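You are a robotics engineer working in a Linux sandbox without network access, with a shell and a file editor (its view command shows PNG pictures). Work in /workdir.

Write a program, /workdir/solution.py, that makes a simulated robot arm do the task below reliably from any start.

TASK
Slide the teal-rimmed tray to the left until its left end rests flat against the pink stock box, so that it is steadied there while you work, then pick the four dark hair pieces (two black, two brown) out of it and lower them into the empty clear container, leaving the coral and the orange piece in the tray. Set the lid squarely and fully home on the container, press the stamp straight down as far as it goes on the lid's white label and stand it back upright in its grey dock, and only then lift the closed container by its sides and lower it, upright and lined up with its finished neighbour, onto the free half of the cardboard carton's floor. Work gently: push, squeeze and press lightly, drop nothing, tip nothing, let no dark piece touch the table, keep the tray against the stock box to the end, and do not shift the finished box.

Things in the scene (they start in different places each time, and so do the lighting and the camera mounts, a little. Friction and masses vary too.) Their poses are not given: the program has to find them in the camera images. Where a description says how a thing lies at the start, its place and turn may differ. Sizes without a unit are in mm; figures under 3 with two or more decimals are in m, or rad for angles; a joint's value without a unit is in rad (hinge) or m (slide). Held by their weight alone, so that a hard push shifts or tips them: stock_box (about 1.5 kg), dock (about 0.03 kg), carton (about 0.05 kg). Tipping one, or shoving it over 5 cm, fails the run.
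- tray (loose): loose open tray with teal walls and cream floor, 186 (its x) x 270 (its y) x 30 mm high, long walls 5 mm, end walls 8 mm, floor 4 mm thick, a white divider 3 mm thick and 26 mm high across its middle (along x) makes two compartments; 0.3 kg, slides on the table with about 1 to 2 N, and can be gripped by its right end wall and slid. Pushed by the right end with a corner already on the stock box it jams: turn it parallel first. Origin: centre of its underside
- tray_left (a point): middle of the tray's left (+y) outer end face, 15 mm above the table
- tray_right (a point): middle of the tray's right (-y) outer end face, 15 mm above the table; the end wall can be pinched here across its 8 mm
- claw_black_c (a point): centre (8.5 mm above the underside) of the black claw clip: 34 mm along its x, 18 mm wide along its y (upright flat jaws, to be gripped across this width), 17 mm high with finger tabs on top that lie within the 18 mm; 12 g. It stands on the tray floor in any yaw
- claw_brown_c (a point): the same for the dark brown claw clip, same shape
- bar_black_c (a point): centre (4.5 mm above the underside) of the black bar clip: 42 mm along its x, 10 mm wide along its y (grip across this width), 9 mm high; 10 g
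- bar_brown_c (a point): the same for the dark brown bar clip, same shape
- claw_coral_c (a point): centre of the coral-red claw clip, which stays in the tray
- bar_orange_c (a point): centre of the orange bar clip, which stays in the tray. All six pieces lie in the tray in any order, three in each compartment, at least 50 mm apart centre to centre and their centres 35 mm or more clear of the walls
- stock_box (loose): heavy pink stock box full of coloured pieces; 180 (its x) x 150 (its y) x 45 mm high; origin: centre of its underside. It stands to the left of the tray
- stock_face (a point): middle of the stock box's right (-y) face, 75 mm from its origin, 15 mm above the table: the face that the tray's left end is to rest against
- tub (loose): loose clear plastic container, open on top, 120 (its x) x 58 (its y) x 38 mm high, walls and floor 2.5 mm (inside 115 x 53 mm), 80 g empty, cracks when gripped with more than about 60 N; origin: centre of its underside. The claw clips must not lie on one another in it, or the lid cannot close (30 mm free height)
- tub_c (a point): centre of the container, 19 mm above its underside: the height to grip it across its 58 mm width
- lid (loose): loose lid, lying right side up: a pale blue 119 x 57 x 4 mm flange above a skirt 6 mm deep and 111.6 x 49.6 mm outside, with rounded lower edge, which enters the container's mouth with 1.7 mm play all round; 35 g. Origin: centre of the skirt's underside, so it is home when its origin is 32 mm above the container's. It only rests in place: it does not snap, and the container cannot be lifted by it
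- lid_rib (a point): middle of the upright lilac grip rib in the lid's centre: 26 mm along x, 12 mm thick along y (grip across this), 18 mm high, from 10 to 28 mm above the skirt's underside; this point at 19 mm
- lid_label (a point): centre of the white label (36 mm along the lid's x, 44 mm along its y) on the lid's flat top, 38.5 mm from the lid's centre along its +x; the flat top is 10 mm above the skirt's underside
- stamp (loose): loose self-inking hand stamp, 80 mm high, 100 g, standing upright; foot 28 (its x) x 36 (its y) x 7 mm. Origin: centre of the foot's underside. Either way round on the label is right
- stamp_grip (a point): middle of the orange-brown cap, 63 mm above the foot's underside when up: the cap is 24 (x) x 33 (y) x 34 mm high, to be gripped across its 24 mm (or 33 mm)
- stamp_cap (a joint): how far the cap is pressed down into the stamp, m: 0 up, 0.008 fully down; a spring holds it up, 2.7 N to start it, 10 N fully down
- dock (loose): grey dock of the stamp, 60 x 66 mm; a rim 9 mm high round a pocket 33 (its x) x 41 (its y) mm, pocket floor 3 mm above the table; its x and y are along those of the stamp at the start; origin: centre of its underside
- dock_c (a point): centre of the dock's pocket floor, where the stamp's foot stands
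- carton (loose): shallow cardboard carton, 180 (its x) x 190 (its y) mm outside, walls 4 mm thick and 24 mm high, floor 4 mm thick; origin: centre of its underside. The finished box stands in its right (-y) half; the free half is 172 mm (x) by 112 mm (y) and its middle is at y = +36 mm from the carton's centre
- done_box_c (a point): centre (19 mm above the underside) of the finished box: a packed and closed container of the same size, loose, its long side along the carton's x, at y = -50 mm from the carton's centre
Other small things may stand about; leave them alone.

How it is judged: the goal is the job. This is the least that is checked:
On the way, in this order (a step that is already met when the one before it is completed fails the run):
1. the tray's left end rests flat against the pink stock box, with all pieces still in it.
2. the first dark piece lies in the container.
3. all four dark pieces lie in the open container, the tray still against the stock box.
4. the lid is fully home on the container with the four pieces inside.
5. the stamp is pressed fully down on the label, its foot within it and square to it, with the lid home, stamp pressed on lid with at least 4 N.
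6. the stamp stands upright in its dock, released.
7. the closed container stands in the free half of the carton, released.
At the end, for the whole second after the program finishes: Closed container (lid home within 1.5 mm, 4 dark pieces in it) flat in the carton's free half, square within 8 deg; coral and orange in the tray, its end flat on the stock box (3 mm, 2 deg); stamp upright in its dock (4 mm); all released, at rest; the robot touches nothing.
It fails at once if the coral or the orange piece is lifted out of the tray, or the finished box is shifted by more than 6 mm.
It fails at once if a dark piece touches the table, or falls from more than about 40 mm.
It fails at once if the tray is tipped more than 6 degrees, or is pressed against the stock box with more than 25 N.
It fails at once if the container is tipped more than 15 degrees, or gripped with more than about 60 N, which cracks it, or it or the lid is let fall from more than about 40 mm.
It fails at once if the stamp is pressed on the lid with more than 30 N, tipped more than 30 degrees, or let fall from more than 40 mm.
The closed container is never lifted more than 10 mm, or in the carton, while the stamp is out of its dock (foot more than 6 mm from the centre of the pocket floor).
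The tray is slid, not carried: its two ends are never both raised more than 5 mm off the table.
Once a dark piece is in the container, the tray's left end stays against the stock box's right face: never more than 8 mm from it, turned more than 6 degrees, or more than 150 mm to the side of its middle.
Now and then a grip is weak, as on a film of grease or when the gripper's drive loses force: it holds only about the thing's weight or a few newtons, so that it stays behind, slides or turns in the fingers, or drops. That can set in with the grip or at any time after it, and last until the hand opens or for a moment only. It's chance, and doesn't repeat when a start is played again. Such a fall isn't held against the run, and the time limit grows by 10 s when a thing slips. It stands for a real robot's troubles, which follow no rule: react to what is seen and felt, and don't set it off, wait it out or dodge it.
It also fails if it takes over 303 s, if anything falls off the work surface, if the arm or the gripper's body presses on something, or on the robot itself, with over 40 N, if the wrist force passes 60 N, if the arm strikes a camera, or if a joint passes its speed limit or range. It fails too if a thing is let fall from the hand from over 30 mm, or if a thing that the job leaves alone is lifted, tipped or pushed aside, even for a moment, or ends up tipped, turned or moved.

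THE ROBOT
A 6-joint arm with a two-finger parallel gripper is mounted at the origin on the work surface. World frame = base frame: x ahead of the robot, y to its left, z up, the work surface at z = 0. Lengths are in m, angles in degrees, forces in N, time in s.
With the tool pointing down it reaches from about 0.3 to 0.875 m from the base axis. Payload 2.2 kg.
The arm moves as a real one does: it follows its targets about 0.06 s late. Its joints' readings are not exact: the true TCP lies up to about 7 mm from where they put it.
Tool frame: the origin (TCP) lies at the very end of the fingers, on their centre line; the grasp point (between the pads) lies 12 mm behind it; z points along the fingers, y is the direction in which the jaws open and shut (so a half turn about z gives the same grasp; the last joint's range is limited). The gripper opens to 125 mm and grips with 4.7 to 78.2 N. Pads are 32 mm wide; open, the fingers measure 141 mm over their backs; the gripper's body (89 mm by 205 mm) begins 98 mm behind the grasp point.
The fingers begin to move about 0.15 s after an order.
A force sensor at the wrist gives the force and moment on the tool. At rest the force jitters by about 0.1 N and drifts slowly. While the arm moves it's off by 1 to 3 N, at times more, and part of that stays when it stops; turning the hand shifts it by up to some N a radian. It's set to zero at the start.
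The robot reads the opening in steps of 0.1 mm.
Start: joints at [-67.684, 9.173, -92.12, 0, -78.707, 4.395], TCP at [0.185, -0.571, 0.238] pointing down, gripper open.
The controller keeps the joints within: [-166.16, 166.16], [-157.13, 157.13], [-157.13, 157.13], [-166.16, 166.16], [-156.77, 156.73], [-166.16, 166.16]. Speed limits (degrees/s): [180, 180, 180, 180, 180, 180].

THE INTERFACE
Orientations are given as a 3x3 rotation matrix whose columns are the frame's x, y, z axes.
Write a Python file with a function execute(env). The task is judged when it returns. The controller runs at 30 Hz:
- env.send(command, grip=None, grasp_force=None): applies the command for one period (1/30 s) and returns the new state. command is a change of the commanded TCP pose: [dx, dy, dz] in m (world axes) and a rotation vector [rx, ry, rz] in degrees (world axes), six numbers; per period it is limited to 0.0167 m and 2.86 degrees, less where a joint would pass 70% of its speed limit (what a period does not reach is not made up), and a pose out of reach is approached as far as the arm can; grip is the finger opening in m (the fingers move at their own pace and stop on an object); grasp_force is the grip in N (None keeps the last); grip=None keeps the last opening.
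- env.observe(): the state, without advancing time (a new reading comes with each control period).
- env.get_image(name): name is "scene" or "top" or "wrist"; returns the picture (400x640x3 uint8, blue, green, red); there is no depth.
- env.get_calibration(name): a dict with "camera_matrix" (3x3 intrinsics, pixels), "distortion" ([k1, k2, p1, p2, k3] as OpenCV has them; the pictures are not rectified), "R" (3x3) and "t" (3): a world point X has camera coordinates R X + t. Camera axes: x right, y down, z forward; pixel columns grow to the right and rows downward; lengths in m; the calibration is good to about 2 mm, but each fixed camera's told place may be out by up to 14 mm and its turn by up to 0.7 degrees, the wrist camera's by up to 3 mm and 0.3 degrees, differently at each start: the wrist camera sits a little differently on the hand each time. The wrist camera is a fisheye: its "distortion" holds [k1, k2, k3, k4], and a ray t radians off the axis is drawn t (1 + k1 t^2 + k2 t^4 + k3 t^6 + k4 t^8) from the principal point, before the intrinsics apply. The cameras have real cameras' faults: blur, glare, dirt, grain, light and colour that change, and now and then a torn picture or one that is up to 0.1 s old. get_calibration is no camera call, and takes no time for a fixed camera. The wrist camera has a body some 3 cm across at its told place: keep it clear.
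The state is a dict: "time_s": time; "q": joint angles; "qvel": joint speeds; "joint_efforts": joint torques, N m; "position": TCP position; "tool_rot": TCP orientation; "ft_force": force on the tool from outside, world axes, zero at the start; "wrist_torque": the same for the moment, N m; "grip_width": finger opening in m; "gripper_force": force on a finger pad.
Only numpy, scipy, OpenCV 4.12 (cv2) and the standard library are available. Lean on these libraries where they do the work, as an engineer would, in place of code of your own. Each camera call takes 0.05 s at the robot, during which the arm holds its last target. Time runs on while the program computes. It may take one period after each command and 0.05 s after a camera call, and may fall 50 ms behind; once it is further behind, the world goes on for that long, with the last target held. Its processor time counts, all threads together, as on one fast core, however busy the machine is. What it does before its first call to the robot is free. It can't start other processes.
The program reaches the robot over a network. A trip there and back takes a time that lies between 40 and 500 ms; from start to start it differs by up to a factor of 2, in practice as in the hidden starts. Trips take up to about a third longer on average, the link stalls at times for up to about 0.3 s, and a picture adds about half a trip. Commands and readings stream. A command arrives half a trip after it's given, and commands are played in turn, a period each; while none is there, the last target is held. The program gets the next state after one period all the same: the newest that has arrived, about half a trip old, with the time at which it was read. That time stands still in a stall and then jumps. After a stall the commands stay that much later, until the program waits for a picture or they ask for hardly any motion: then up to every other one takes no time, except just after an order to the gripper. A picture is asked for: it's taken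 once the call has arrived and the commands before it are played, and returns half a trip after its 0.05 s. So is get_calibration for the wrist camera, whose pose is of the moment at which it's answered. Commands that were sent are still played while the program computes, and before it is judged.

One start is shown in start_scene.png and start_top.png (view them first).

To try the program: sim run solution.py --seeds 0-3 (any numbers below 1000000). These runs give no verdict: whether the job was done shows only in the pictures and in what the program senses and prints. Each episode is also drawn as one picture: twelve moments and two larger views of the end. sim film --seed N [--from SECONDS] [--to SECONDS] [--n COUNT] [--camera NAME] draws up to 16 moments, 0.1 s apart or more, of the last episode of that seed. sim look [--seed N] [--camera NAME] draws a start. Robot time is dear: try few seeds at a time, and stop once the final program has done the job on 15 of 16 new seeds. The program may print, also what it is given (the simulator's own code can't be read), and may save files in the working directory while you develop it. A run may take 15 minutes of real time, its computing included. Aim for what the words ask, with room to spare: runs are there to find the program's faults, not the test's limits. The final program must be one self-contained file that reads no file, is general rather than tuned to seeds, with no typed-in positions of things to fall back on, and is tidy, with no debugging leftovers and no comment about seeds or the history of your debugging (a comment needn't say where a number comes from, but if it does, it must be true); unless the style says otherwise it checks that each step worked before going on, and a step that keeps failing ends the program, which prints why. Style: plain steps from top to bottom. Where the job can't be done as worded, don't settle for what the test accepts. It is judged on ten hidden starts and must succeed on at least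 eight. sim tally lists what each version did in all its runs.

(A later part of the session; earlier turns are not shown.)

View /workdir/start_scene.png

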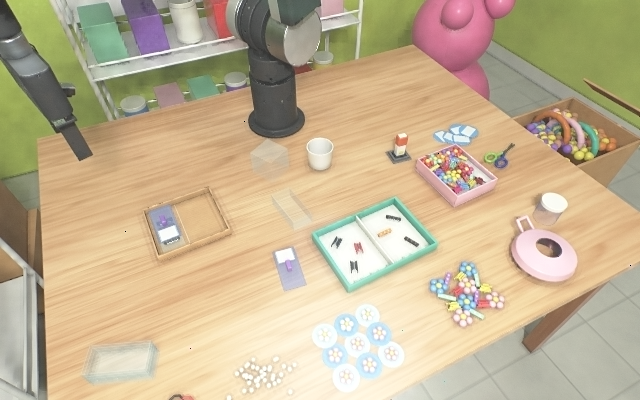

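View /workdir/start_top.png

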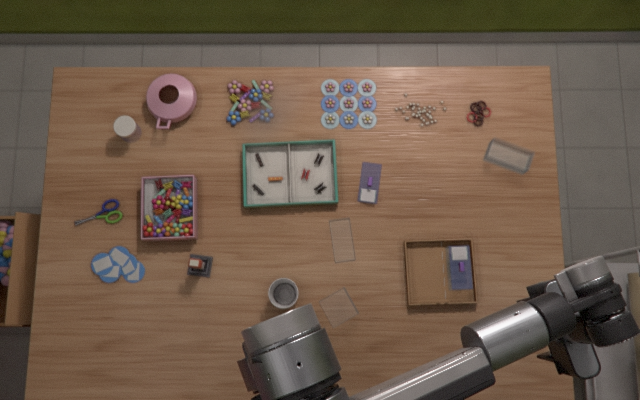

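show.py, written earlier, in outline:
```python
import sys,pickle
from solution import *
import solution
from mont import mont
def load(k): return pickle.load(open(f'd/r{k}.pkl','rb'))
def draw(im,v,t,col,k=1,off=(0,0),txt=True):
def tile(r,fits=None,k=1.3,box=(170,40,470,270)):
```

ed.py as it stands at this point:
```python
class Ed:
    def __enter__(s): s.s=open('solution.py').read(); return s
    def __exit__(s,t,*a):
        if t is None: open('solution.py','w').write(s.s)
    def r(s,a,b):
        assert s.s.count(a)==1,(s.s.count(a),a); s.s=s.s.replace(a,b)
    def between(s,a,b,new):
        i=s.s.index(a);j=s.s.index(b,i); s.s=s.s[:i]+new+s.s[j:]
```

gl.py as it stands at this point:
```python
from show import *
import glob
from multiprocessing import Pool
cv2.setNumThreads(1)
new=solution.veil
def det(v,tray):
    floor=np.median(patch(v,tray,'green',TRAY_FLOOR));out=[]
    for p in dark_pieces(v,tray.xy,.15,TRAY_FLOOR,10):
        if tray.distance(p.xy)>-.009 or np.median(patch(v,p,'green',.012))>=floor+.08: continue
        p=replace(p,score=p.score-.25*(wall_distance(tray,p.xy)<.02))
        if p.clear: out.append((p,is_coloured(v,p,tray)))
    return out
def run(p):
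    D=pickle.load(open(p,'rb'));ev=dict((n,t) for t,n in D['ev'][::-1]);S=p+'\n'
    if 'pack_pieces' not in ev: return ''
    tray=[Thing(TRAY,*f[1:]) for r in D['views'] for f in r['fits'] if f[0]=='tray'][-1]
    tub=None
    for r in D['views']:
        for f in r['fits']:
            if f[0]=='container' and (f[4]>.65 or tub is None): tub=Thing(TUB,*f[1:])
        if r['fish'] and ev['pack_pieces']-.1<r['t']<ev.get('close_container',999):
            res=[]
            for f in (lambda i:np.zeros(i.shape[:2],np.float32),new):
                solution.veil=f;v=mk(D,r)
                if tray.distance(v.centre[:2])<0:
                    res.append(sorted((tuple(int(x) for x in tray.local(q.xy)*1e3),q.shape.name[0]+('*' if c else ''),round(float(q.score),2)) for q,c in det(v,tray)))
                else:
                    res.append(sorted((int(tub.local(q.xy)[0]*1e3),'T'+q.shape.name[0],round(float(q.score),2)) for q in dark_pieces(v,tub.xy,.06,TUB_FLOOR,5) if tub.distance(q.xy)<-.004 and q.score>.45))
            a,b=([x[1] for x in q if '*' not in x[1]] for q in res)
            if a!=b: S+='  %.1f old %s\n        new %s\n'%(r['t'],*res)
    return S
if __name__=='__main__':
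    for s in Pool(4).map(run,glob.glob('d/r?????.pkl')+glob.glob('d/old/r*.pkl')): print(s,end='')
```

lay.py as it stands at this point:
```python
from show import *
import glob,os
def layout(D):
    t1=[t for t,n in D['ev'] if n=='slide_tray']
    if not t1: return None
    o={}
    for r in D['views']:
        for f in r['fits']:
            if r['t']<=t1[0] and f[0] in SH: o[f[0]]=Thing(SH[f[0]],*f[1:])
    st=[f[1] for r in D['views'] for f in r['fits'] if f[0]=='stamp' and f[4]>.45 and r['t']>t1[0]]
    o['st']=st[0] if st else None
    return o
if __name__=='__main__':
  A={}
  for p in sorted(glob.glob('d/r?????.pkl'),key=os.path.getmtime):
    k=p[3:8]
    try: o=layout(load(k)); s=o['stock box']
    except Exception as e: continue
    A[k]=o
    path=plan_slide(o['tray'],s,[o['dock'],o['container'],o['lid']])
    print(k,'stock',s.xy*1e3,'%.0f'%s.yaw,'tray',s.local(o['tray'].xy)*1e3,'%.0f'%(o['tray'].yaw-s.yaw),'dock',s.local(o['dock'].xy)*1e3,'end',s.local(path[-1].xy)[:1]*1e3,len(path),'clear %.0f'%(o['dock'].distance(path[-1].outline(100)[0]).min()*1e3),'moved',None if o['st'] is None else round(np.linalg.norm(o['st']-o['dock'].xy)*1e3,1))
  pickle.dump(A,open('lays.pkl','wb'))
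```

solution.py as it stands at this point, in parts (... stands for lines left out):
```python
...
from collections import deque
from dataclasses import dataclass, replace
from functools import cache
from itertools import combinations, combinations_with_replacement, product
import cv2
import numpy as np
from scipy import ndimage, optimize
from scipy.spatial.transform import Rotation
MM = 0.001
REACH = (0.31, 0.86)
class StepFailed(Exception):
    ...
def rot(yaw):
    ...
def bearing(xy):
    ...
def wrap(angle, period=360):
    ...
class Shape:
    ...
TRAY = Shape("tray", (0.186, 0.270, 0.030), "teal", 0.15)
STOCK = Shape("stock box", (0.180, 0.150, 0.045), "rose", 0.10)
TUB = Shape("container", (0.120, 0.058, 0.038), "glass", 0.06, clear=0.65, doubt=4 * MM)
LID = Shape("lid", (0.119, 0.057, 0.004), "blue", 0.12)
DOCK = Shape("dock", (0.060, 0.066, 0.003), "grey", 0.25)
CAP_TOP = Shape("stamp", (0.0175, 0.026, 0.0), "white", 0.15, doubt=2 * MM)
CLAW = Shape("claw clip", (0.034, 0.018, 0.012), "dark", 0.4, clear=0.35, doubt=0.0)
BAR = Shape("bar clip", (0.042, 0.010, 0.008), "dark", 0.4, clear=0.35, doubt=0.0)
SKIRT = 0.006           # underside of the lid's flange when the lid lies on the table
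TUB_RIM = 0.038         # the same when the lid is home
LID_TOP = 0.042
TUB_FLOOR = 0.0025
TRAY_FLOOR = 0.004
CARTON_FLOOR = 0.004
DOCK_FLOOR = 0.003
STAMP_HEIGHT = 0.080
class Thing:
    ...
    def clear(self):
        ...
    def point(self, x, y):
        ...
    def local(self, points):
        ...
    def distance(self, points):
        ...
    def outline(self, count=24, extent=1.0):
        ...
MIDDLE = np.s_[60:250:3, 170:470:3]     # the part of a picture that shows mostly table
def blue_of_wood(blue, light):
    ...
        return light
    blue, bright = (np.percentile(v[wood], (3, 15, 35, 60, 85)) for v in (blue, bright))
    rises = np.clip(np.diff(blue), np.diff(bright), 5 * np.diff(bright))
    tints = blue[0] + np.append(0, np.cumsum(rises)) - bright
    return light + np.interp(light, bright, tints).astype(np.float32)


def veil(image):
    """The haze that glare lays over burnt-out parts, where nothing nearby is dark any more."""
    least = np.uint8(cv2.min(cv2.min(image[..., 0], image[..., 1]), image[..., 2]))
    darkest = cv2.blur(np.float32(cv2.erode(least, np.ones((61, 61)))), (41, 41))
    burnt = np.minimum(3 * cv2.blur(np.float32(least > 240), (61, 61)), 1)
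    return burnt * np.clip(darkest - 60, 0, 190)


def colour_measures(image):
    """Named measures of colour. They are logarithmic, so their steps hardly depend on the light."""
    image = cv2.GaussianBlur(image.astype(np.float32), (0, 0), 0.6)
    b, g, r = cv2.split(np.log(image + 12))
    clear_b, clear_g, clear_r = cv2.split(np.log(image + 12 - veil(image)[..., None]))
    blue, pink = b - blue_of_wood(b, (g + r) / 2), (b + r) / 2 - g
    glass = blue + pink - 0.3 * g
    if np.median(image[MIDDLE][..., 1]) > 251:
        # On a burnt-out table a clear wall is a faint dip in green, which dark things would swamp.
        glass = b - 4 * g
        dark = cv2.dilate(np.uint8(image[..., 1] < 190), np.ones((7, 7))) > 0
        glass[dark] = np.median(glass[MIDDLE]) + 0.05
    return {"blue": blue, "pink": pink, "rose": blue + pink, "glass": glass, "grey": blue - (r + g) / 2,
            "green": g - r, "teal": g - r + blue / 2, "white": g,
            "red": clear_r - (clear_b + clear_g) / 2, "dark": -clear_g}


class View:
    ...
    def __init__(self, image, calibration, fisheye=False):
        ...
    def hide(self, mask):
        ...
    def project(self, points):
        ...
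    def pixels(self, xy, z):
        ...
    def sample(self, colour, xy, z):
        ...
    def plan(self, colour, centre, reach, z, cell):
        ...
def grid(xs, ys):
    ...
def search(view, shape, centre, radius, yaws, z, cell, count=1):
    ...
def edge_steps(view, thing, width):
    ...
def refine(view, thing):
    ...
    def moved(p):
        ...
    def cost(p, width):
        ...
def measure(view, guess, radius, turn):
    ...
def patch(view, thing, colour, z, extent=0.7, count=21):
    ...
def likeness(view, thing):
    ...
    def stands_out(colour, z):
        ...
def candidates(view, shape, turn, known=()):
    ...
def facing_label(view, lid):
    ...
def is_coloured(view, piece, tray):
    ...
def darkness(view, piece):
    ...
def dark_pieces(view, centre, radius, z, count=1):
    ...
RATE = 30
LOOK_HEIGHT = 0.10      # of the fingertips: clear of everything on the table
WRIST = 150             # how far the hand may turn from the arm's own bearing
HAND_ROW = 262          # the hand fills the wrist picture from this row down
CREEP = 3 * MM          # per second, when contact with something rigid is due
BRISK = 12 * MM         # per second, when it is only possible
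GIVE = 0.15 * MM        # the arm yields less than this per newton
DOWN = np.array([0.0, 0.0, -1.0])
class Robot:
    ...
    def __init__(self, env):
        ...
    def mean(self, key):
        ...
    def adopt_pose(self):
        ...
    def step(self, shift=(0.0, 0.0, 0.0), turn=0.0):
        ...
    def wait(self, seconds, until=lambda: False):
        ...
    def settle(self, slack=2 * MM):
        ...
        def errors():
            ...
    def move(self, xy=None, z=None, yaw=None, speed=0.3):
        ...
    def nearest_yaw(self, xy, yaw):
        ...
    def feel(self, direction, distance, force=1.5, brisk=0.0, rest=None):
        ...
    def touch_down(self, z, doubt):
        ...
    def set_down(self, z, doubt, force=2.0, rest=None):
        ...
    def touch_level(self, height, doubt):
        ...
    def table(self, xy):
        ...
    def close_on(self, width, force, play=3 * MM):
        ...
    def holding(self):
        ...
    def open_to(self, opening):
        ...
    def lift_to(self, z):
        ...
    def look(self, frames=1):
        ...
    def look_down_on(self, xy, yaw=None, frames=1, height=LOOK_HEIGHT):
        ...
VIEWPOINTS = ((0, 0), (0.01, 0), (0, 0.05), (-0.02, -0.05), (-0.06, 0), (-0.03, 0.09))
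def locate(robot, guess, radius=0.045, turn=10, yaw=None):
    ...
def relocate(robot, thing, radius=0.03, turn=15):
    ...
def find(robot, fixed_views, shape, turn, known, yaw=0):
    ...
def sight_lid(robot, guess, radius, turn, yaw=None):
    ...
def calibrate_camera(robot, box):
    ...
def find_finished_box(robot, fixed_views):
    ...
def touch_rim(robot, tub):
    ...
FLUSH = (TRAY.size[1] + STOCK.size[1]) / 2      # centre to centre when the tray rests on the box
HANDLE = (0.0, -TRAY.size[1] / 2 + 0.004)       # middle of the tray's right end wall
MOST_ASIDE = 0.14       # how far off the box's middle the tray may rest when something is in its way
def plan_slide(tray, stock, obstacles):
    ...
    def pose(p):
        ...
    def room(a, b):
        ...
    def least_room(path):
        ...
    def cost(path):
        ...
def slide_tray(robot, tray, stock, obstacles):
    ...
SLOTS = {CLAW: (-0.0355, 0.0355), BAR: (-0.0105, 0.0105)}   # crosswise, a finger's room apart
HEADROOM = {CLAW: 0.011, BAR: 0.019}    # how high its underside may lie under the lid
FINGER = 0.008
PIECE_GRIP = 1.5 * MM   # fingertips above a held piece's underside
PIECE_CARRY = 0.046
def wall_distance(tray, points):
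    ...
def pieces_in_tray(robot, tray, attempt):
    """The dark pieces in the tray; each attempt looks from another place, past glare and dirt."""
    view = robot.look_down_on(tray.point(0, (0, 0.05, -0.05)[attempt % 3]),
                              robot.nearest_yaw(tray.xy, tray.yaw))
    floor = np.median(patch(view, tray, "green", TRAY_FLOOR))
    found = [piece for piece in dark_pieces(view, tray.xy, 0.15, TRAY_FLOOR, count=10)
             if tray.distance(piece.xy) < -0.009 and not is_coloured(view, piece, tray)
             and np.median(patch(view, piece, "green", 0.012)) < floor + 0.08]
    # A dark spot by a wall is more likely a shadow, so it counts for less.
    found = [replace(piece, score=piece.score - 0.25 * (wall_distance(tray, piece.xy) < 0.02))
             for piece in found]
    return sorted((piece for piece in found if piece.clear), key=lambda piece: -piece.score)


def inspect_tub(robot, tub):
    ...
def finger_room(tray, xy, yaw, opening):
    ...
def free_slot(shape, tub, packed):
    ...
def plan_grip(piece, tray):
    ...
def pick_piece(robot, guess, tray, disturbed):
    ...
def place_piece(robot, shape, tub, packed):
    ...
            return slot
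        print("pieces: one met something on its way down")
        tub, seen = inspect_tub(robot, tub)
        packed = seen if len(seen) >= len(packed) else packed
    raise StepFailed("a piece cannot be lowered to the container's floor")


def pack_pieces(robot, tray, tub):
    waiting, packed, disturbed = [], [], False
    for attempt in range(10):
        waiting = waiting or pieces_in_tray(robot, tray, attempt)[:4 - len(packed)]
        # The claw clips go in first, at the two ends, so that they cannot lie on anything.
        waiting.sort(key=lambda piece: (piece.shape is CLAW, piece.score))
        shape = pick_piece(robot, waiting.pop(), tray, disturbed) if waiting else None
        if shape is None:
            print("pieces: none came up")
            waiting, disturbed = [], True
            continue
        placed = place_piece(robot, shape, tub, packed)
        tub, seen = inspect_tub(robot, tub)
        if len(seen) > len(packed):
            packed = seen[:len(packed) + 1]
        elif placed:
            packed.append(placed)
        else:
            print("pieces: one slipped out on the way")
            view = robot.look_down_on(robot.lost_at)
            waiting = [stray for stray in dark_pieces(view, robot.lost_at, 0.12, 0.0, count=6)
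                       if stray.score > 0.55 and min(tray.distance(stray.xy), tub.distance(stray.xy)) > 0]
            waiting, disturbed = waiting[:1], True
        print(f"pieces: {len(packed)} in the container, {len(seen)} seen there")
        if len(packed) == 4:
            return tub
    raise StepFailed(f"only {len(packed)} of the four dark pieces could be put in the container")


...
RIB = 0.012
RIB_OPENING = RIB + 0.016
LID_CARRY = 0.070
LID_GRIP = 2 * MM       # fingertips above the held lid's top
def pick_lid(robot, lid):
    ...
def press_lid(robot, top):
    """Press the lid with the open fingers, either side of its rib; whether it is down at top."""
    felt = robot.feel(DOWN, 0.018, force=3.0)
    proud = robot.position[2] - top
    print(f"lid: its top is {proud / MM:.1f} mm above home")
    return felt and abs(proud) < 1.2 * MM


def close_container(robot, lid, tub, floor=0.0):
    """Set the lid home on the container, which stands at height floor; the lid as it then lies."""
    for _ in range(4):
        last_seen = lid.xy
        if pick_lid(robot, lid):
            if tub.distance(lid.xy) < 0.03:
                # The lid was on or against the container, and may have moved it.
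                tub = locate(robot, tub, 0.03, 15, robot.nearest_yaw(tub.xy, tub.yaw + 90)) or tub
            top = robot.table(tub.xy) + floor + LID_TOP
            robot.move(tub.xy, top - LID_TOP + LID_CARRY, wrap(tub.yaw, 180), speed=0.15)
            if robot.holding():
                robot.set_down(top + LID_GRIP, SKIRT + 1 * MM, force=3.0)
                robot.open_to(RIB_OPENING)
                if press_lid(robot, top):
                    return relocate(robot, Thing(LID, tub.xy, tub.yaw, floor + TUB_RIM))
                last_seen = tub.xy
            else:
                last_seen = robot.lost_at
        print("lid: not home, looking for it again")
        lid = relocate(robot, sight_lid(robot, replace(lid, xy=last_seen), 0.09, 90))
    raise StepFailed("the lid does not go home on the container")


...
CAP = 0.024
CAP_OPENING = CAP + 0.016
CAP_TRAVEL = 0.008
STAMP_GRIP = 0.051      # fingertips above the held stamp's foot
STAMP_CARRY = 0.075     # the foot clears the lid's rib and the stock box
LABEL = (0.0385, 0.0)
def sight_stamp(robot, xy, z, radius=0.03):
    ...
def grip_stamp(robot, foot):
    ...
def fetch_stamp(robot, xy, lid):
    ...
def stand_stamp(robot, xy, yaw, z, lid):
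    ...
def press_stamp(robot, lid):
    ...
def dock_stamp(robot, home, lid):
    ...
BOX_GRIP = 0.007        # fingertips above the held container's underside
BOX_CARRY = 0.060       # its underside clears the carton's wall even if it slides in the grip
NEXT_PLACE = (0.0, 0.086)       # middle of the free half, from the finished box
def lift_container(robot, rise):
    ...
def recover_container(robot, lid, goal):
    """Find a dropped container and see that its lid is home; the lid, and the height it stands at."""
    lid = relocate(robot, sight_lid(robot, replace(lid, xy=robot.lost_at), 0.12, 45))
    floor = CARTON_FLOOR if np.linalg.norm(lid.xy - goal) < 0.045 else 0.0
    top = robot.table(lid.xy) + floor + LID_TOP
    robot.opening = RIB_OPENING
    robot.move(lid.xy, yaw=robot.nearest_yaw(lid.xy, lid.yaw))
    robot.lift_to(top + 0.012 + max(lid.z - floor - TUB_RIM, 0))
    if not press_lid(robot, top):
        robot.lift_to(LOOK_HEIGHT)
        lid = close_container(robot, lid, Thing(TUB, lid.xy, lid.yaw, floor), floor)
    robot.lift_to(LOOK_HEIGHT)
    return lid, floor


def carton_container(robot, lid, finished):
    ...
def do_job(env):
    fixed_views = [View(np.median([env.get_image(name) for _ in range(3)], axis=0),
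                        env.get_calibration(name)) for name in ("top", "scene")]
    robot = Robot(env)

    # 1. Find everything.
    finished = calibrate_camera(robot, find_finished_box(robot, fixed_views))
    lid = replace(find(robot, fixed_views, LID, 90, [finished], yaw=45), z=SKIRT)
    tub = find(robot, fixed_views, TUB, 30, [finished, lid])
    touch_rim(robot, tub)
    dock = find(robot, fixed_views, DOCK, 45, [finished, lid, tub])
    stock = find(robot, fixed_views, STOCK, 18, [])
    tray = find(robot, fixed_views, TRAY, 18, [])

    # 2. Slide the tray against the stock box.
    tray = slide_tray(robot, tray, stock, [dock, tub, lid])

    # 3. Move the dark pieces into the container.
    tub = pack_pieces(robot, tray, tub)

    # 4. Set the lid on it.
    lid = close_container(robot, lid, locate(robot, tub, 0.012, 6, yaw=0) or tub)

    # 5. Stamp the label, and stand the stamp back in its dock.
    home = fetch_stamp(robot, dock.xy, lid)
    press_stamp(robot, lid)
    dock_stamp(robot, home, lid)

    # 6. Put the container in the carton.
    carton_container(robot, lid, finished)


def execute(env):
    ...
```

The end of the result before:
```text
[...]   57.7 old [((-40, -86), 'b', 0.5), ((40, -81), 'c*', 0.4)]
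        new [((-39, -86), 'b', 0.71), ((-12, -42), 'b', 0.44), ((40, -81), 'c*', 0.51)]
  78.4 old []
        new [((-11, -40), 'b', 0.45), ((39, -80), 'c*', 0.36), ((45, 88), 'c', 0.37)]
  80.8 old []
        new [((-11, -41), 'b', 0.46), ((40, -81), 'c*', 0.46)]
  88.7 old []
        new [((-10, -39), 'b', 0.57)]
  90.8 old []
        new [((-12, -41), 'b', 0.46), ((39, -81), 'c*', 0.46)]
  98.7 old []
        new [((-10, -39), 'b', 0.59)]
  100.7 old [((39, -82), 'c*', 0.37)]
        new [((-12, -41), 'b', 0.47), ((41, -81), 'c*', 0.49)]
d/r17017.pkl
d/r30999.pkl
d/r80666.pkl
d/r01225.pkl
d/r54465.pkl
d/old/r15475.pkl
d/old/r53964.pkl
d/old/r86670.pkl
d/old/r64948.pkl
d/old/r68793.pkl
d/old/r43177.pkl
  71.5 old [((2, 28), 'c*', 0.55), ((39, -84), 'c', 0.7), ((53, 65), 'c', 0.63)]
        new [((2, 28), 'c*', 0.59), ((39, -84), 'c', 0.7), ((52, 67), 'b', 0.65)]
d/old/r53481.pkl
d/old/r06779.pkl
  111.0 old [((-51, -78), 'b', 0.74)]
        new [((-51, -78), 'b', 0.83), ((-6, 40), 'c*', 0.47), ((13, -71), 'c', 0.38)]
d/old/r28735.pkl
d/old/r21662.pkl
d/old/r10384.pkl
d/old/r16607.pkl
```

```bash
cd /workdir && cat > gl2.py <<'E'
from show import *
I=[]
for p,ts in (('d/r70472.pkl',(55.6,78.4,85.2,86.7)),('d/old/r06779.pkl',(111.0,)),('d/old/r43177.pkl',(71.5,))):
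    D=pickle.load(open(p,'rb'))
    for t in ts:
        r=min(D['views'],key=lambda r:abs(r['t']-t));v=mk(D,r)
        I.append(tile(r,[],1.5));d=np.nan_to_num(v.colours['dark'][40:270,170:470]+np.log(267))
        d-=cv2.erode(d,np.ones((3,3))).clip(0,0)
        I.append(cv2.resize(np.uint8(np.clip(255-d*120,0,255)),None,fx=1.5,fy=1.5))
mont(I,4)
E
python3 gl2.py
```

View /workdir/m.png

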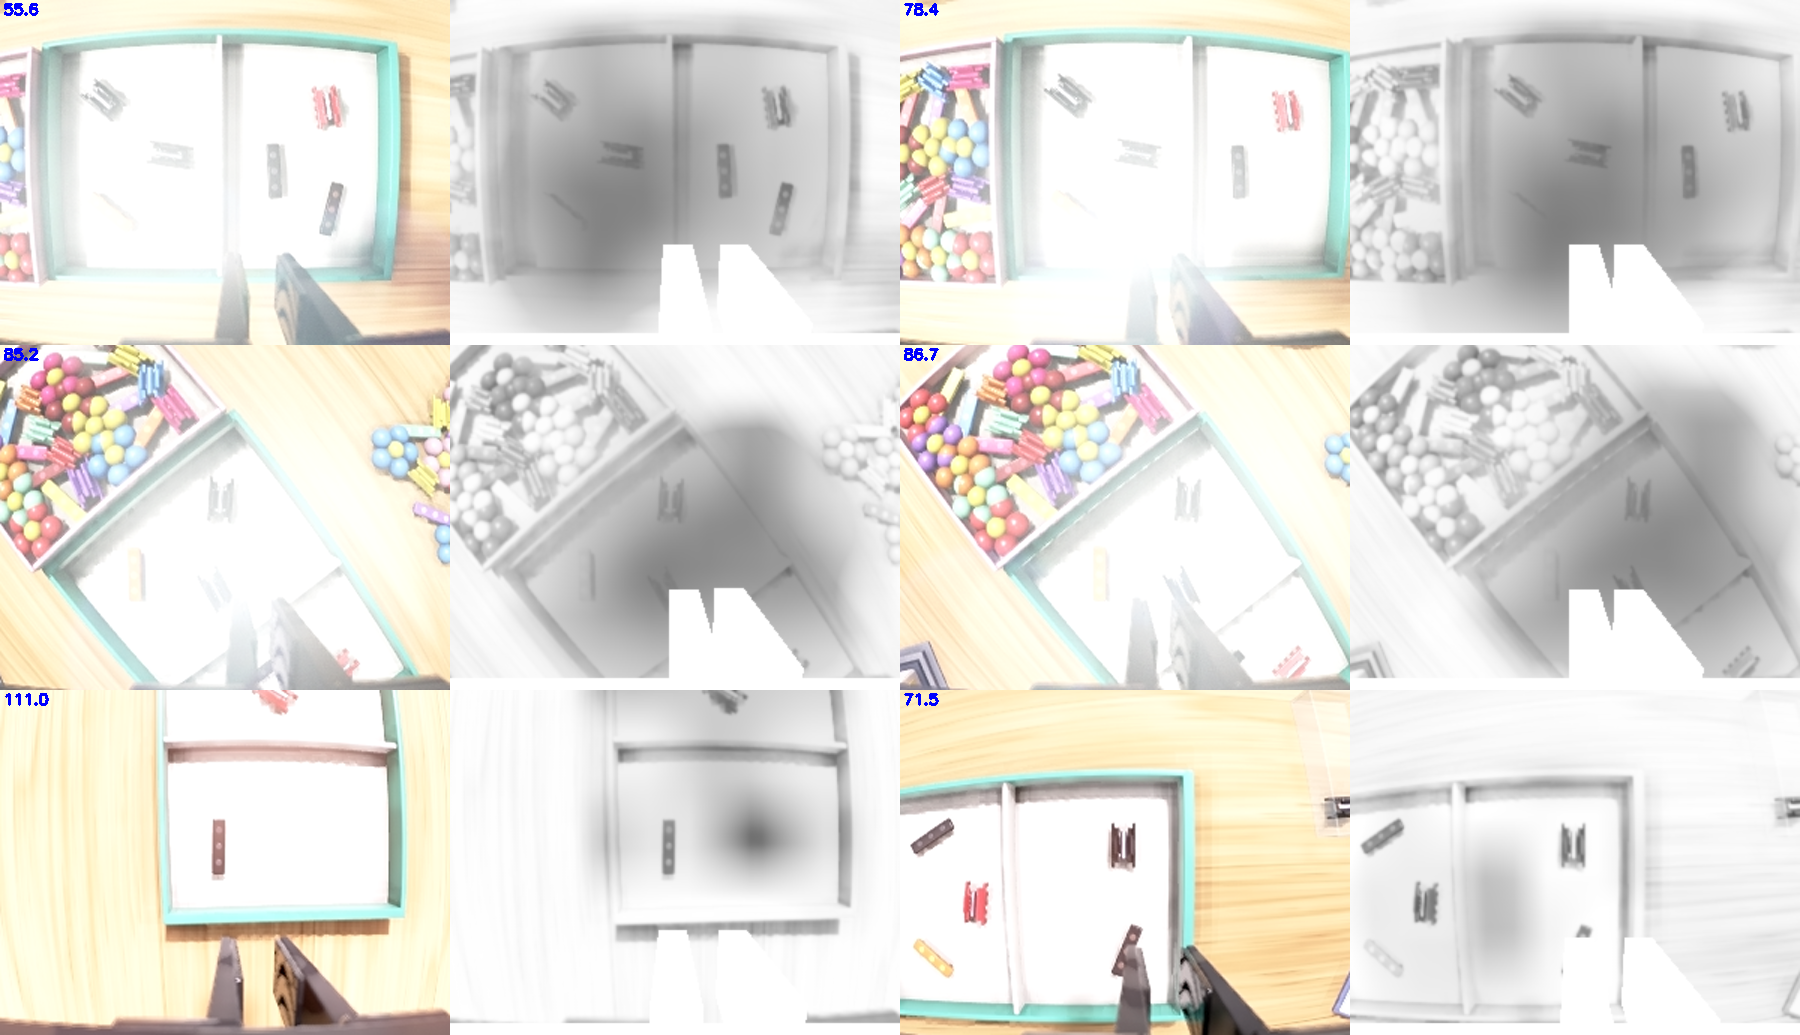

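```bash
cd /workdir && python3 - <<'E'
from ed import Ed
with Ed() as e:
    e.between('def veil(image)','def colour_measures','''def without_glare(image):
    """Restore the contrast in burnt-out parts, where glare leaves nothing nearby dark."""
    least = np.uint8(cv2.min(cv2.min(image[..., 0], image[..., 1]), image[..., 2]))
    darkest = cv2.blur(np.float32(cv2.erode(least, np.ones((45, 45)))), (25, 25))
    burnt = np.minimum(3 * cv2.blur(np.float32(least > 240), (61, 61)), 1)
    haze = (burnt * np.clip(darkest - 20, 0, 210))[..., None]
    return (image - haze) * 255 / (255 - haze)


''')
    e.r("np.log(image + 12 - veil(image)[..., None])","np.log(without_glare(image) + 12)")
E
sed -i 's/solution.veil/solution.without_glare/g; s/lambda i:np.zeros(i.shape\[:2\],np.float32)/lambda i:i/' gl.py; python3 gl.py; python3 gl2.py
```

View /workdir/m.png

```text
d/r56229.pkl
  83.2 old [((-39, 62), 'b', 0.56), ((40, 87), 'c', 0.62)]
        new [((-39, 62), 'b', 0.89), ((3, -25), 'b', 0.78), ((34, -79), 'c*', 0.5), ((41, 87), 'c', 0.75)]
d/r94394.pkl
  76.4 old [((-42, 84), 'b', 0.87), ((0, 35), 'b', 0.89), ((3, -40), 'c', 0.66), ((40, 90), 'b*', 0.43), ((42, -86), 'c*', 0.65)]
        new [((-42, 83), 'b', 0.92), ((0, 35), 'b', 0.97), ((3, -40), 'c', 0.69), ((40, 90), 'b*', 0.51), ((42, -86), 'c*', 0.66), ((83, 51), 'c', 0.37)]
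  115.4 old [((0, 36), 'b', 0.87), ((44, -81), 'c*', 0.62)]
        new [((0, 36), 'b', 0.98), ((40, 91), 'b*', 0.52), ((44, -80), 'c*', 0.64), ((83, 56), 'b', 0.37)]
d/r24440.pkl
  88.0 old [((-43, 86), 'b', 0.77), ((4, -41), 'b', 0.9), ((43, 81), 'c*', 0.66), ((46, -82), 'c', 0.77)]
        new [((-43, 86), 'b', 0.83), ((-22, -7), 'c', 0.37), ((4, -41), 'b', 0.94), ((43, 81), 'c*', 0.69), ((46, -82), 'c', 0.78)]
d/r03189.pkl
d/r48330.pkl
  50.2 old [((-28, -85), 'b', 0.82), ((-24, 84), 'b*', 0.45), ((-4, -35), 'c*', 0.74), ((-3, 35), 'c', 0.74), ((41, 82), 'b', 0.66), ((42, -84), 'c', 0.64)]
        new [((-28, -85), 'b', 0.89), ((-24, 84), 'b*', 0.57), ((-4, -35), 'c*', 0.78), ((-3, 35), 'c', 0.76), ((40, 80), 'c', 0.72), ((42, -84), 'c', 0.64)]
  91.2 old [((-29, -85), 'b', 0.89), ((-24, 84), 'b*', 0.47), ((-4, -36), 'c*', 0.69), ((38, 80), 'b', 0.71)]
        new [((-29, -85), 'b', 0.97), ((-24, 84), 'b*', 0.63), ((-4, -37), 'c*', 0.75), ((39, 80), 'c', 0.73)]
d/r54842.pkl
d/r70472.pkl
  54.5 old [((-39, -85), 'b', 0.62)]
        new [((-39, -85), 'b', 0.93), ((-11, -39), 'b', 0.87), ((0, 36), 'c', 0.52), ((40, -79), 'c*', 0.49), ((45, 89), 'c', 0.37)]
  55.6 old [((-39, -86), 'b', 0.42)]
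        new [((-39, -85), 'b', 0.86), ((-11, -40), 'b', 0.8), ((0, 37), 'c', 0.47), ((41, -80), 'c*', 0.57), ((45, 88), 'c', 0.44)]
  57.7 old [((-40, -86), 'b', 0.5), ((40, -81), 'c*', 0.4)]
        new [((-40, -85), 'b', 0.9), ((-12, -42), 'b', 0.73), ((40, -81), 'c*', 0.61), ((41, 80), 'c', 0.39)]
  78.4 old []
        new [((-11, -40), 'b', 0.71), ((1, 41), 'c', 0.46), ((39, -80), 'c*', 0.54), ((45, 88), 'c', 0.54)]
  80.8 old []
        new [((-11, -40), 'b', 0.74), ((41, -80), 'c*', 0.58)]
  82.9 old [((0, 35), 'c', 0.39), ((45, 88), 'c', 0.48)]
        new [((-40, 76), 'c*', 0.37), ((-12, -39), 'b', 0.43), ((0, 35), 'c', 0.69), ((46, 88), 'c', 0.58)]
  85.2 old []
        new [((46, 88), 'c', 0.47)]
  86.7 old []
        new [((47, 89), 'c', 0.43)]
  88.7 old []
        new [((-10, -39), 'b', 0.79), ((2, 41), 'c', 0.48), ((39, -76), 'c*', 0.4), ((46, 89), 'c', 0.47)]
  90.8 old []
        new [((-12, -41), 'b', 0.72), ((40, -81), 'c*', 0.6)]
  92.7 old [((0, 35), 'c', 0.4), ((45, 88), 'c', 0.47)]
        new [((-12, -39), 'b', 0.42), ((0, 35), 'c', 0.69), ((42, -80), 'c*', 0.36), ((45, 88), 'c', 0.58)]
  95.2 old []
        new [((46, 89), 'c', 0.52)]
  96.7 old []
        new [((46, 89), 'c', 0.53)]
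  98.7 old []
        new [((-10, -39), 'b', 0.79), ((2, 41), 'c', 0.47), ((39, -76), 'c*', 0.39), ((46, 89), 'c', 0.45)]
  100.7 old [((39, -82), 'c*', 0.37)]
        new [((-12, -41), 'b', 0.73), ((0, 30), 'c', 0.38), ((41, -81), 'c*', 0.61)]
  102.7 old [((0, 35), 'c', 0.39), ((44, 88), 'c', 0.48)]
        new [((-12, -39), 'b', 0.4), ((0, 35), 'c', 0.69), ((44, 88), 'c', 0.6)]
  105.3 old []
        new [((46, 89), 'c', 0.42)]
  106.8 old []
        new [((47, 90), 'c', 0.46)]
d/r17017.pkl
d/r30999.pkl
d/r80666.pkl
  55.9 old [((-42, 82), 'c', 0.63), ((-40, -94), 'c', 0.76), ((-19, -41), 'c*', 0.68), ((-3, 35), 'b', 0.8), ((28, -88), 'b*', 0.44), ((52, 62), 'b', 0.81)]
        new [((-65, -5), 'b', 0.41), ((-42, 82), 'c', 0.64), ((-40, -94), 'c', 0.76), ((-19, -41), 'c*', 0.69), ((-3, 35), 'b', 0.88), ((28, -88), 'b*', 0.44), ((52, 62), 'b', 0.83)]
d/r01225.pkl
d/r54465.pkl
d/old/r15475.pkl
d/old/r53964.pkl
d/old/r86670.pkl
  88.4 old [((-48, 55), 'b', 0.94), ((13, 87), 'b*', 0.51), ((21, 41), 'c*', 0.69), ((46, -65), 'b', 0.81)]
        new [((-48, 55), 'b', 0.95), ((-23, 7), 'c', 0.35), ((13, 87), 'b*', 0.51), ((21, 41), 'c*', 0.7), ((46, -65), 'b', 0.89)]
d/old/r64948.pkl
d/old/r68793.pkl
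d/old/r43177.pkl
  52.5 old [((-39, -86), 'b', 0.89), ((0, 30), 'c*', 0.61), ((1, -39), 'c', 0.69), ((40, -82), 'c', 0.65), ((53, 65), 'b', 0.67)]
        new [((-46, 74), 'b*', 0.48), ((-39, -86), 'b', 0.97), ((-21, -122), 'b', 0.39), ((0, 30), 'c*', 0.7), ((1, -39), 'c', 0.72), ((40, -82), 'c', 0.67), ((53, 65), 'b', 0.72)]
  71.5 old [((2, 28), 'c*', 0.55), ((39, -84), 'c', 0.7), ((53, 65), 'c', 0.63)]
        new [((-46, 74), 'b*', 0.4), ((2, 27), 'c*', 0.62), ((32, -122), 'b', 0.36), ((39, -84), 'c', 0.74), ((53, 65), 'c', 0.7)]
  88.0 old [((-40, -86), 'b', 0.84), ((-2, 28), 'c*', 0.64), ((50, 68), 'b', 0.65)]
        new [((-64, -122), 'b', 0.37), ((-47, 74), 'b*', 0.47), ((-40, -86), 'b', 0.96), ((-7, -122), 'b', 0.35), ((-2, 28), 'c*', 0.72), ((51, 66), 'c', 0.69)]
  105.8 old [((2, 33), 'c*', 0.59), ((54, 67), 'b', 0.82)]
        new [((-65, 6), 'b', 0.45), ((-17, 5), 'b', 0.42), ((2, 33), 'c*', 0.65), ((17, 5), 'b', 0.43), ((54, 67), 'b', 0.96), ((67, 5), 'b', 0.42)]
d/old/r53481.pkl
d/old/r06779.pkl
  65.1 old [((-50, -78), 'b', 0.63), ((-22, 95), 'b', 0.37), ((-4, 35), 'c*', 0.4), ((-1, -40), 'c', 0.58), ((45, -74), 'c', 0.62)]
        new [((-50, -78), 'b', 0.7), ((-22, 95), 'b*', 0.63), ((-7, 41), 'c*', 0.6), ((0, -38), 'c', 0.64), ((45, -74), 'c', 0.65)]
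d/old/r28735.pkl
d/old/r21662.pkl
  122.6 old [((-45, -88), 'b', 0.92), ((-40, 80), 'c*', 0.71), ((31, -90), 'b*', 0.5)]
        new [((-65, -6), 'b', 0.38), ((-45, -88), 'b', 0.97), ((-40, 80), 'c*', 0.74), ((31, -90), 'b*', 0.57), ((36, -5), 'c', 0.37)]
d/old/r10384.pkl
  68.5 old [((-45, 83), 'b', 0.64), ((-5, -39), 'c', 0.59), ((1, 37), 'c*', 0.56), ((44, -89), 'b', 0.61), ((46, 82), 'b*', 0.37)]
        new [((-44, 81), 'c', 0.69), ((-4, -38), 'c', 0.67), ((1, 37), 'c*', 0.65), ((44, -89), 'b', 0.72), ((46, 82), 'b*', 0.49)]
d/old/r16607.pkl
  49.5 old [((-46, 82), 'c', 0.56), ((-44, -83), 'b', 0.82), ((-1, 42), 'c', 0.58), ((39, -88), 'c*', 0.58), ((41, 85), 'b', 0.48)]
        new [((-46, 82), 'c', 0.63), ((-44, -84), 'b', 0.84), ((-1, 42), 'c', 0.78), ((38, 80), 'c', 0.62), ((39, -88), 'c*', 0.58)]
```

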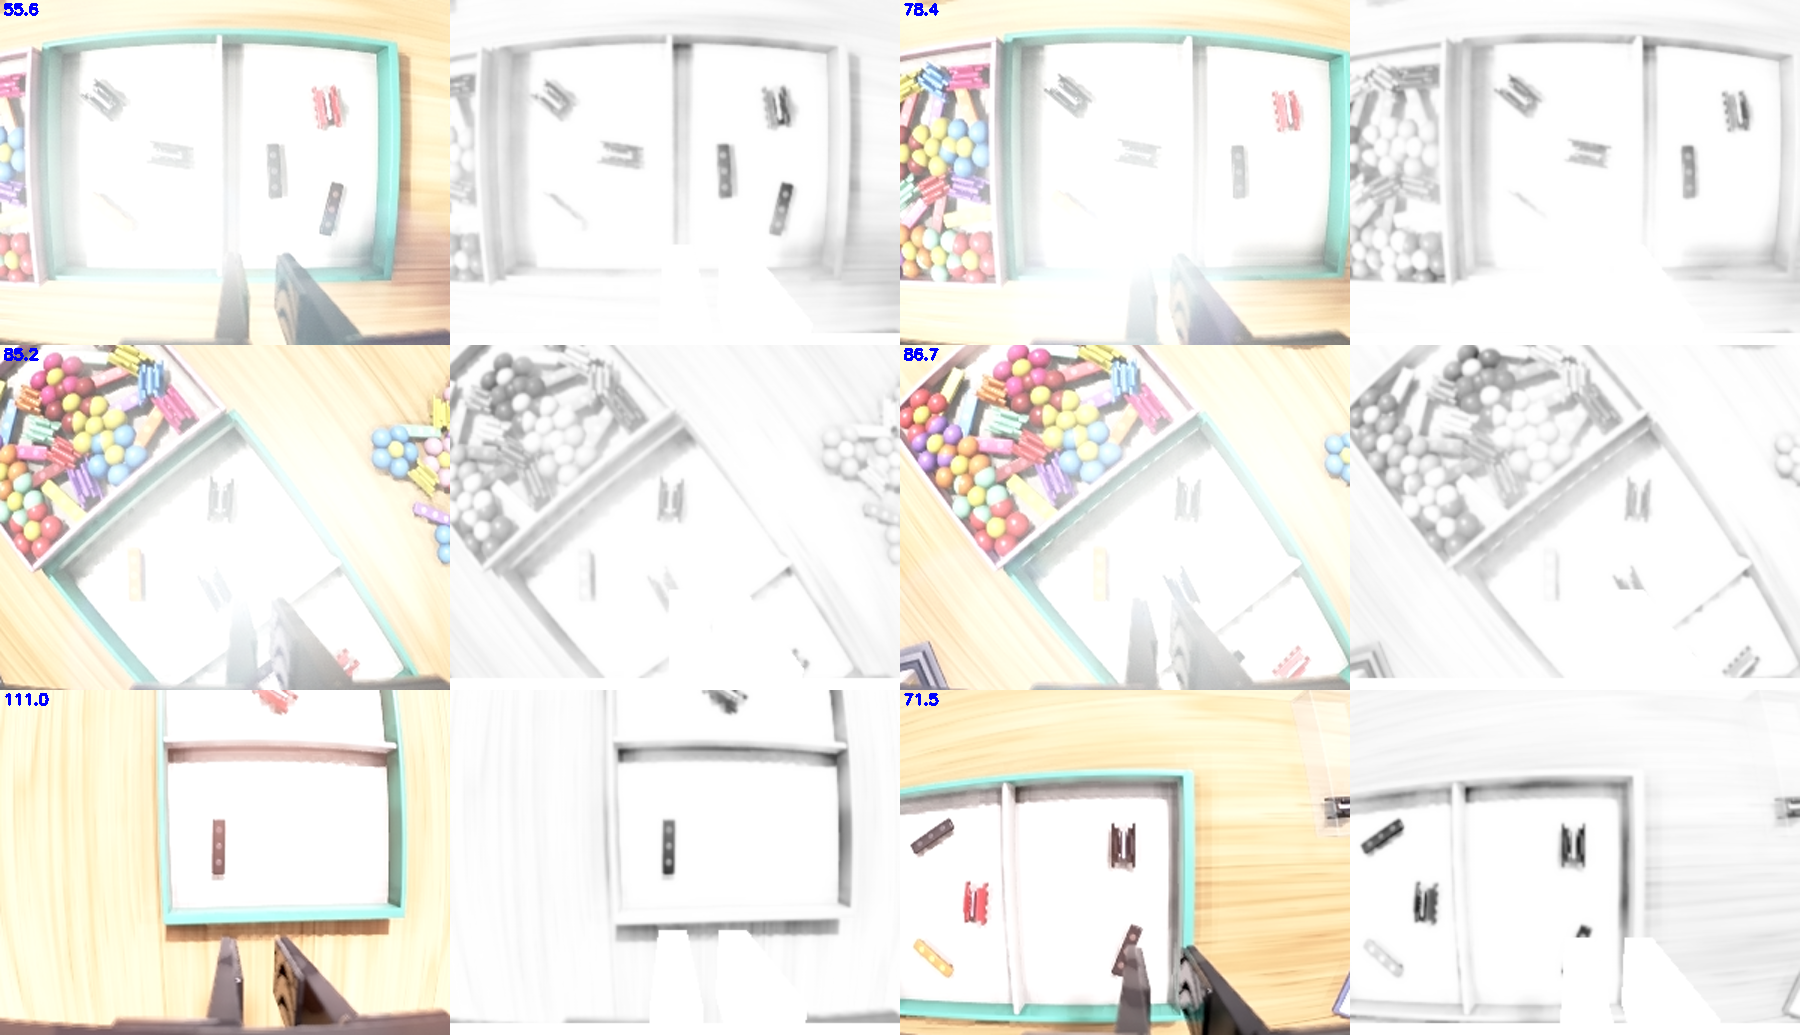

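```bash
cd /workdir && python3 - <<'E'
from ed import Ed
with Ed() as e:
    e.between('    darkest = cv2.blur(','    return (image - haze)','''    near, wide = (cv2.blur(np.float32(cv2.erode(least, np.ones((n, n)))), (25, 25)) for n in (45, 101))
    burnt = np.minimum(3 * cv2.blur(np.float32(least > 240), (61, 61)), 1)
    haze = (burnt * np.clip((wide - 80) / 70, 0, 1) * np.clip(near - 20, 0, 210))[..., None]
''')
    e.r("piece.score - 0.25 * (wall","piece.score - 0.3 * (wall")
E
sed -i 's/p.score-.25/p.score-.3/' gl.py; python3 gl.py | grep -v '^d/.*pkl$' ; python3 - <<'E'
from show import *
import time
r=load('70472')['views'][20];cv2.setNumThreads(1)
im=r['im'].astype(np.float32)
for f in (without_glare,colour_measures):
    f(im);t=time.process_time();f(im);print(time.process_time()-t)
E
```

```text
  83.2 old [((-39, 62), 'b', 0.56), ((40, 87), 'c', 0.62)]
        new [((-39, 62), 'b', 0.6), ((3, -25), 'b', 0.78), ((34, -79), 'c*', 0.43), ((40, 87), 'c', 0.63)]
  54.5 old [((-39, -85), 'b', 0.62)]
        new [((-39, -85), 'b', 0.72), ((-11, -40), 'b', 0.77), ((0, 36), 'c', 0.52), ((40, -80), 'c*', 0.4), ((45, 89), 'c', 0.37)]
  55.6 old [((-39, -86), 'b', 0.42)]
        new [((-39, -85), 'b', 0.72), ((-11, -40), 'b', 0.8), ((0, 37), 'c', 0.47), ((40, -80), 'c*', 0.42), ((45, 88), 'c', 0.36)]
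  57.7 old [((-40, -86), 'b', 0.5), ((40, -81), 'c*', 0.4)]
        new [((-40, -85), 'b', 0.69), ((-12, -42), 'b', 0.63), ((0, 36), 'c', 0.38), ((40, -81), 'c*', 0.47), ((44, 85), 'c', 0.4)]
  78.4 old []
        new [((-11, -40), 'b', 0.71), ((1, 41), 'c', 0.46), ((45, 88), 'c', 0.44)]
  80.8 old []
        new [((-11, -40), 'b', 0.72), ((40, -82), 'c*', 0.5)]
  82.9 old [((0, 35), 'c', 0.39), ((45, 88), 'c', 0.48)]
        new [((-12, -39), 'b', 0.43), ((0, 35), 'c', 0.52), ((45, 88), 'c', 0.49)]
  85.2 old []
        new [((46, 88), 'c', 0.47)]
  86.7 old []
        new [((47, 89), 'c', 0.43)]
  88.7 old []
        new [((-10, -39), 'b', 0.82), ((2, 41), 'c', 0.48), ((46, 89), 'c', 0.47)]
  90.8 old []
        new [((-12, -41), 'b', 0.68), ((39, -81), 'c*', 0.48)]
  92.7 old [((0, 35), 'c', 0.4), ((45, 88), 'c', 0.47)]
        new [((-12, -39), 'b', 0.42), ((0, 35), 'c', 0.52), ((42, -80), 'c*', 0.36), ((45, 88), 'c', 0.48)]
  95.2 old []
        new [((46, 89), 'c', 0.53)]
  96.7 old []
        new [((46, 89), 'c', 0.53)]
  98.7 old []
        new [((-10, -40), 'b', 0.82), ((2, 41), 'c', 0.47), ((46, 89), 'c', 0.45)]
  100.7 old [((39, -82), 'c*', 0.37)]
        new [((-12, -41), 'b', 0.67), ((0, 30), 'c', 0.38), ((39, -82), 'c*', 0.48), ((42, 80), 'c', 0.39)]
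  102.7 old [((0, 35), 'c', 0.39), ((44, 88), 'c', 0.48)]
        new [((-12, -39), 'b', 0.4), ((0, 35), 'c', 0.52), ((41, -79), 'c*', 0.35), ((44, 88), 'c', 0.49)]
  105.3 old []
        new [((46, 89), 'c', 0.42)]
  106.8 old []
        new [((47, 90), 'c', 0.46)]
  111.0 old [((-51, -78), 'b', 0.74)]
        new [((-51, -78), 'b', 0.76), ((-25, 92), 'b', 0.5), ((-6, 40), 'c*', 0.46)]
0.010894787999999878
0.02941564699999999
```

```bash
cd /workdir && cat > gl3.py <<'E'
from gl import *
def run(p):
    D=pickle.load(open(p,'rb'));ev=dict((n,t) for t,n in D['ev'][::-1]);S=[]
    if 'pack_pieces' not in ev: return S
    tray=[Thing(TRAY,*f[1:]) for r in D['views'] for f in r['fits'] if f[0]=='tray'][-1]
    for r in D['views']:
        if r['fish'] and ev['pack_pieces']-.1<r['t']<ev.get('close_container',999):
            v=mk(D,r)
            if tray.distance(v.centre[:2])>0: continue
            red, light = (patch(v, tray, c, TRAY_FLOOR, 0.88, 60) for c in ("red", "white"))
            neutral = np.median(red[light <= max(np.log(225), np.percentile(light, 10))])
            for q,c in det(v,tray):
                redder = np.percentile(patch(v, q, "red", q.z + 0.008, 1.0), 88) - neutral
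                darker = (np.percentile(patch(v, q, "dark", q.z + 0.008, 0.8), 65)- np.median(patch(v, q, "dark", q.z, 3.0)))
                u=v.pixels(q.xy[None],.01)[0]
                im=cv2.resize(cv2.getRectSubPix(r['im'],(60,60),tuple(u)),None,fx=3,fy=3,interpolation=cv2.INTER_CUBIC)
                draw(im,v,q,(255,0,0),3,u-29.5,False)
                ratio=redder/max(darker,.2)
                cv2.putText(im,'%.2f n%.2f d%d'%(ratio,neutral,np.linalg.norm(q.xy-v.centre[:2])*1e3),(2,14),0,.5,(255,0,0),1);cv2.putText(im,'%s %.0f s%.2f'%(p[-9:-4],r['t'],q.score),(2,174),0,.5,(255,0,0),1)
                S.append((ratio,im))
    return S
if __name__=='__main__':
    A=sorted(sum(Pool(4).map(run,glob.glob('d/r?????.pkl')+glob.glob('d/old/r*.pkl')),[]),key=lambda a:a[0])
    lo=[a[1] for a in A if a[0]<=.48];hi=[a[1] for a in A if a[0]>.48];print(len(lo),len(hi))
    mont(lo[-20:]+hi[:20],10)
E
python3 gl3.py
```

View /workdir/m.png

```text
450 231
```

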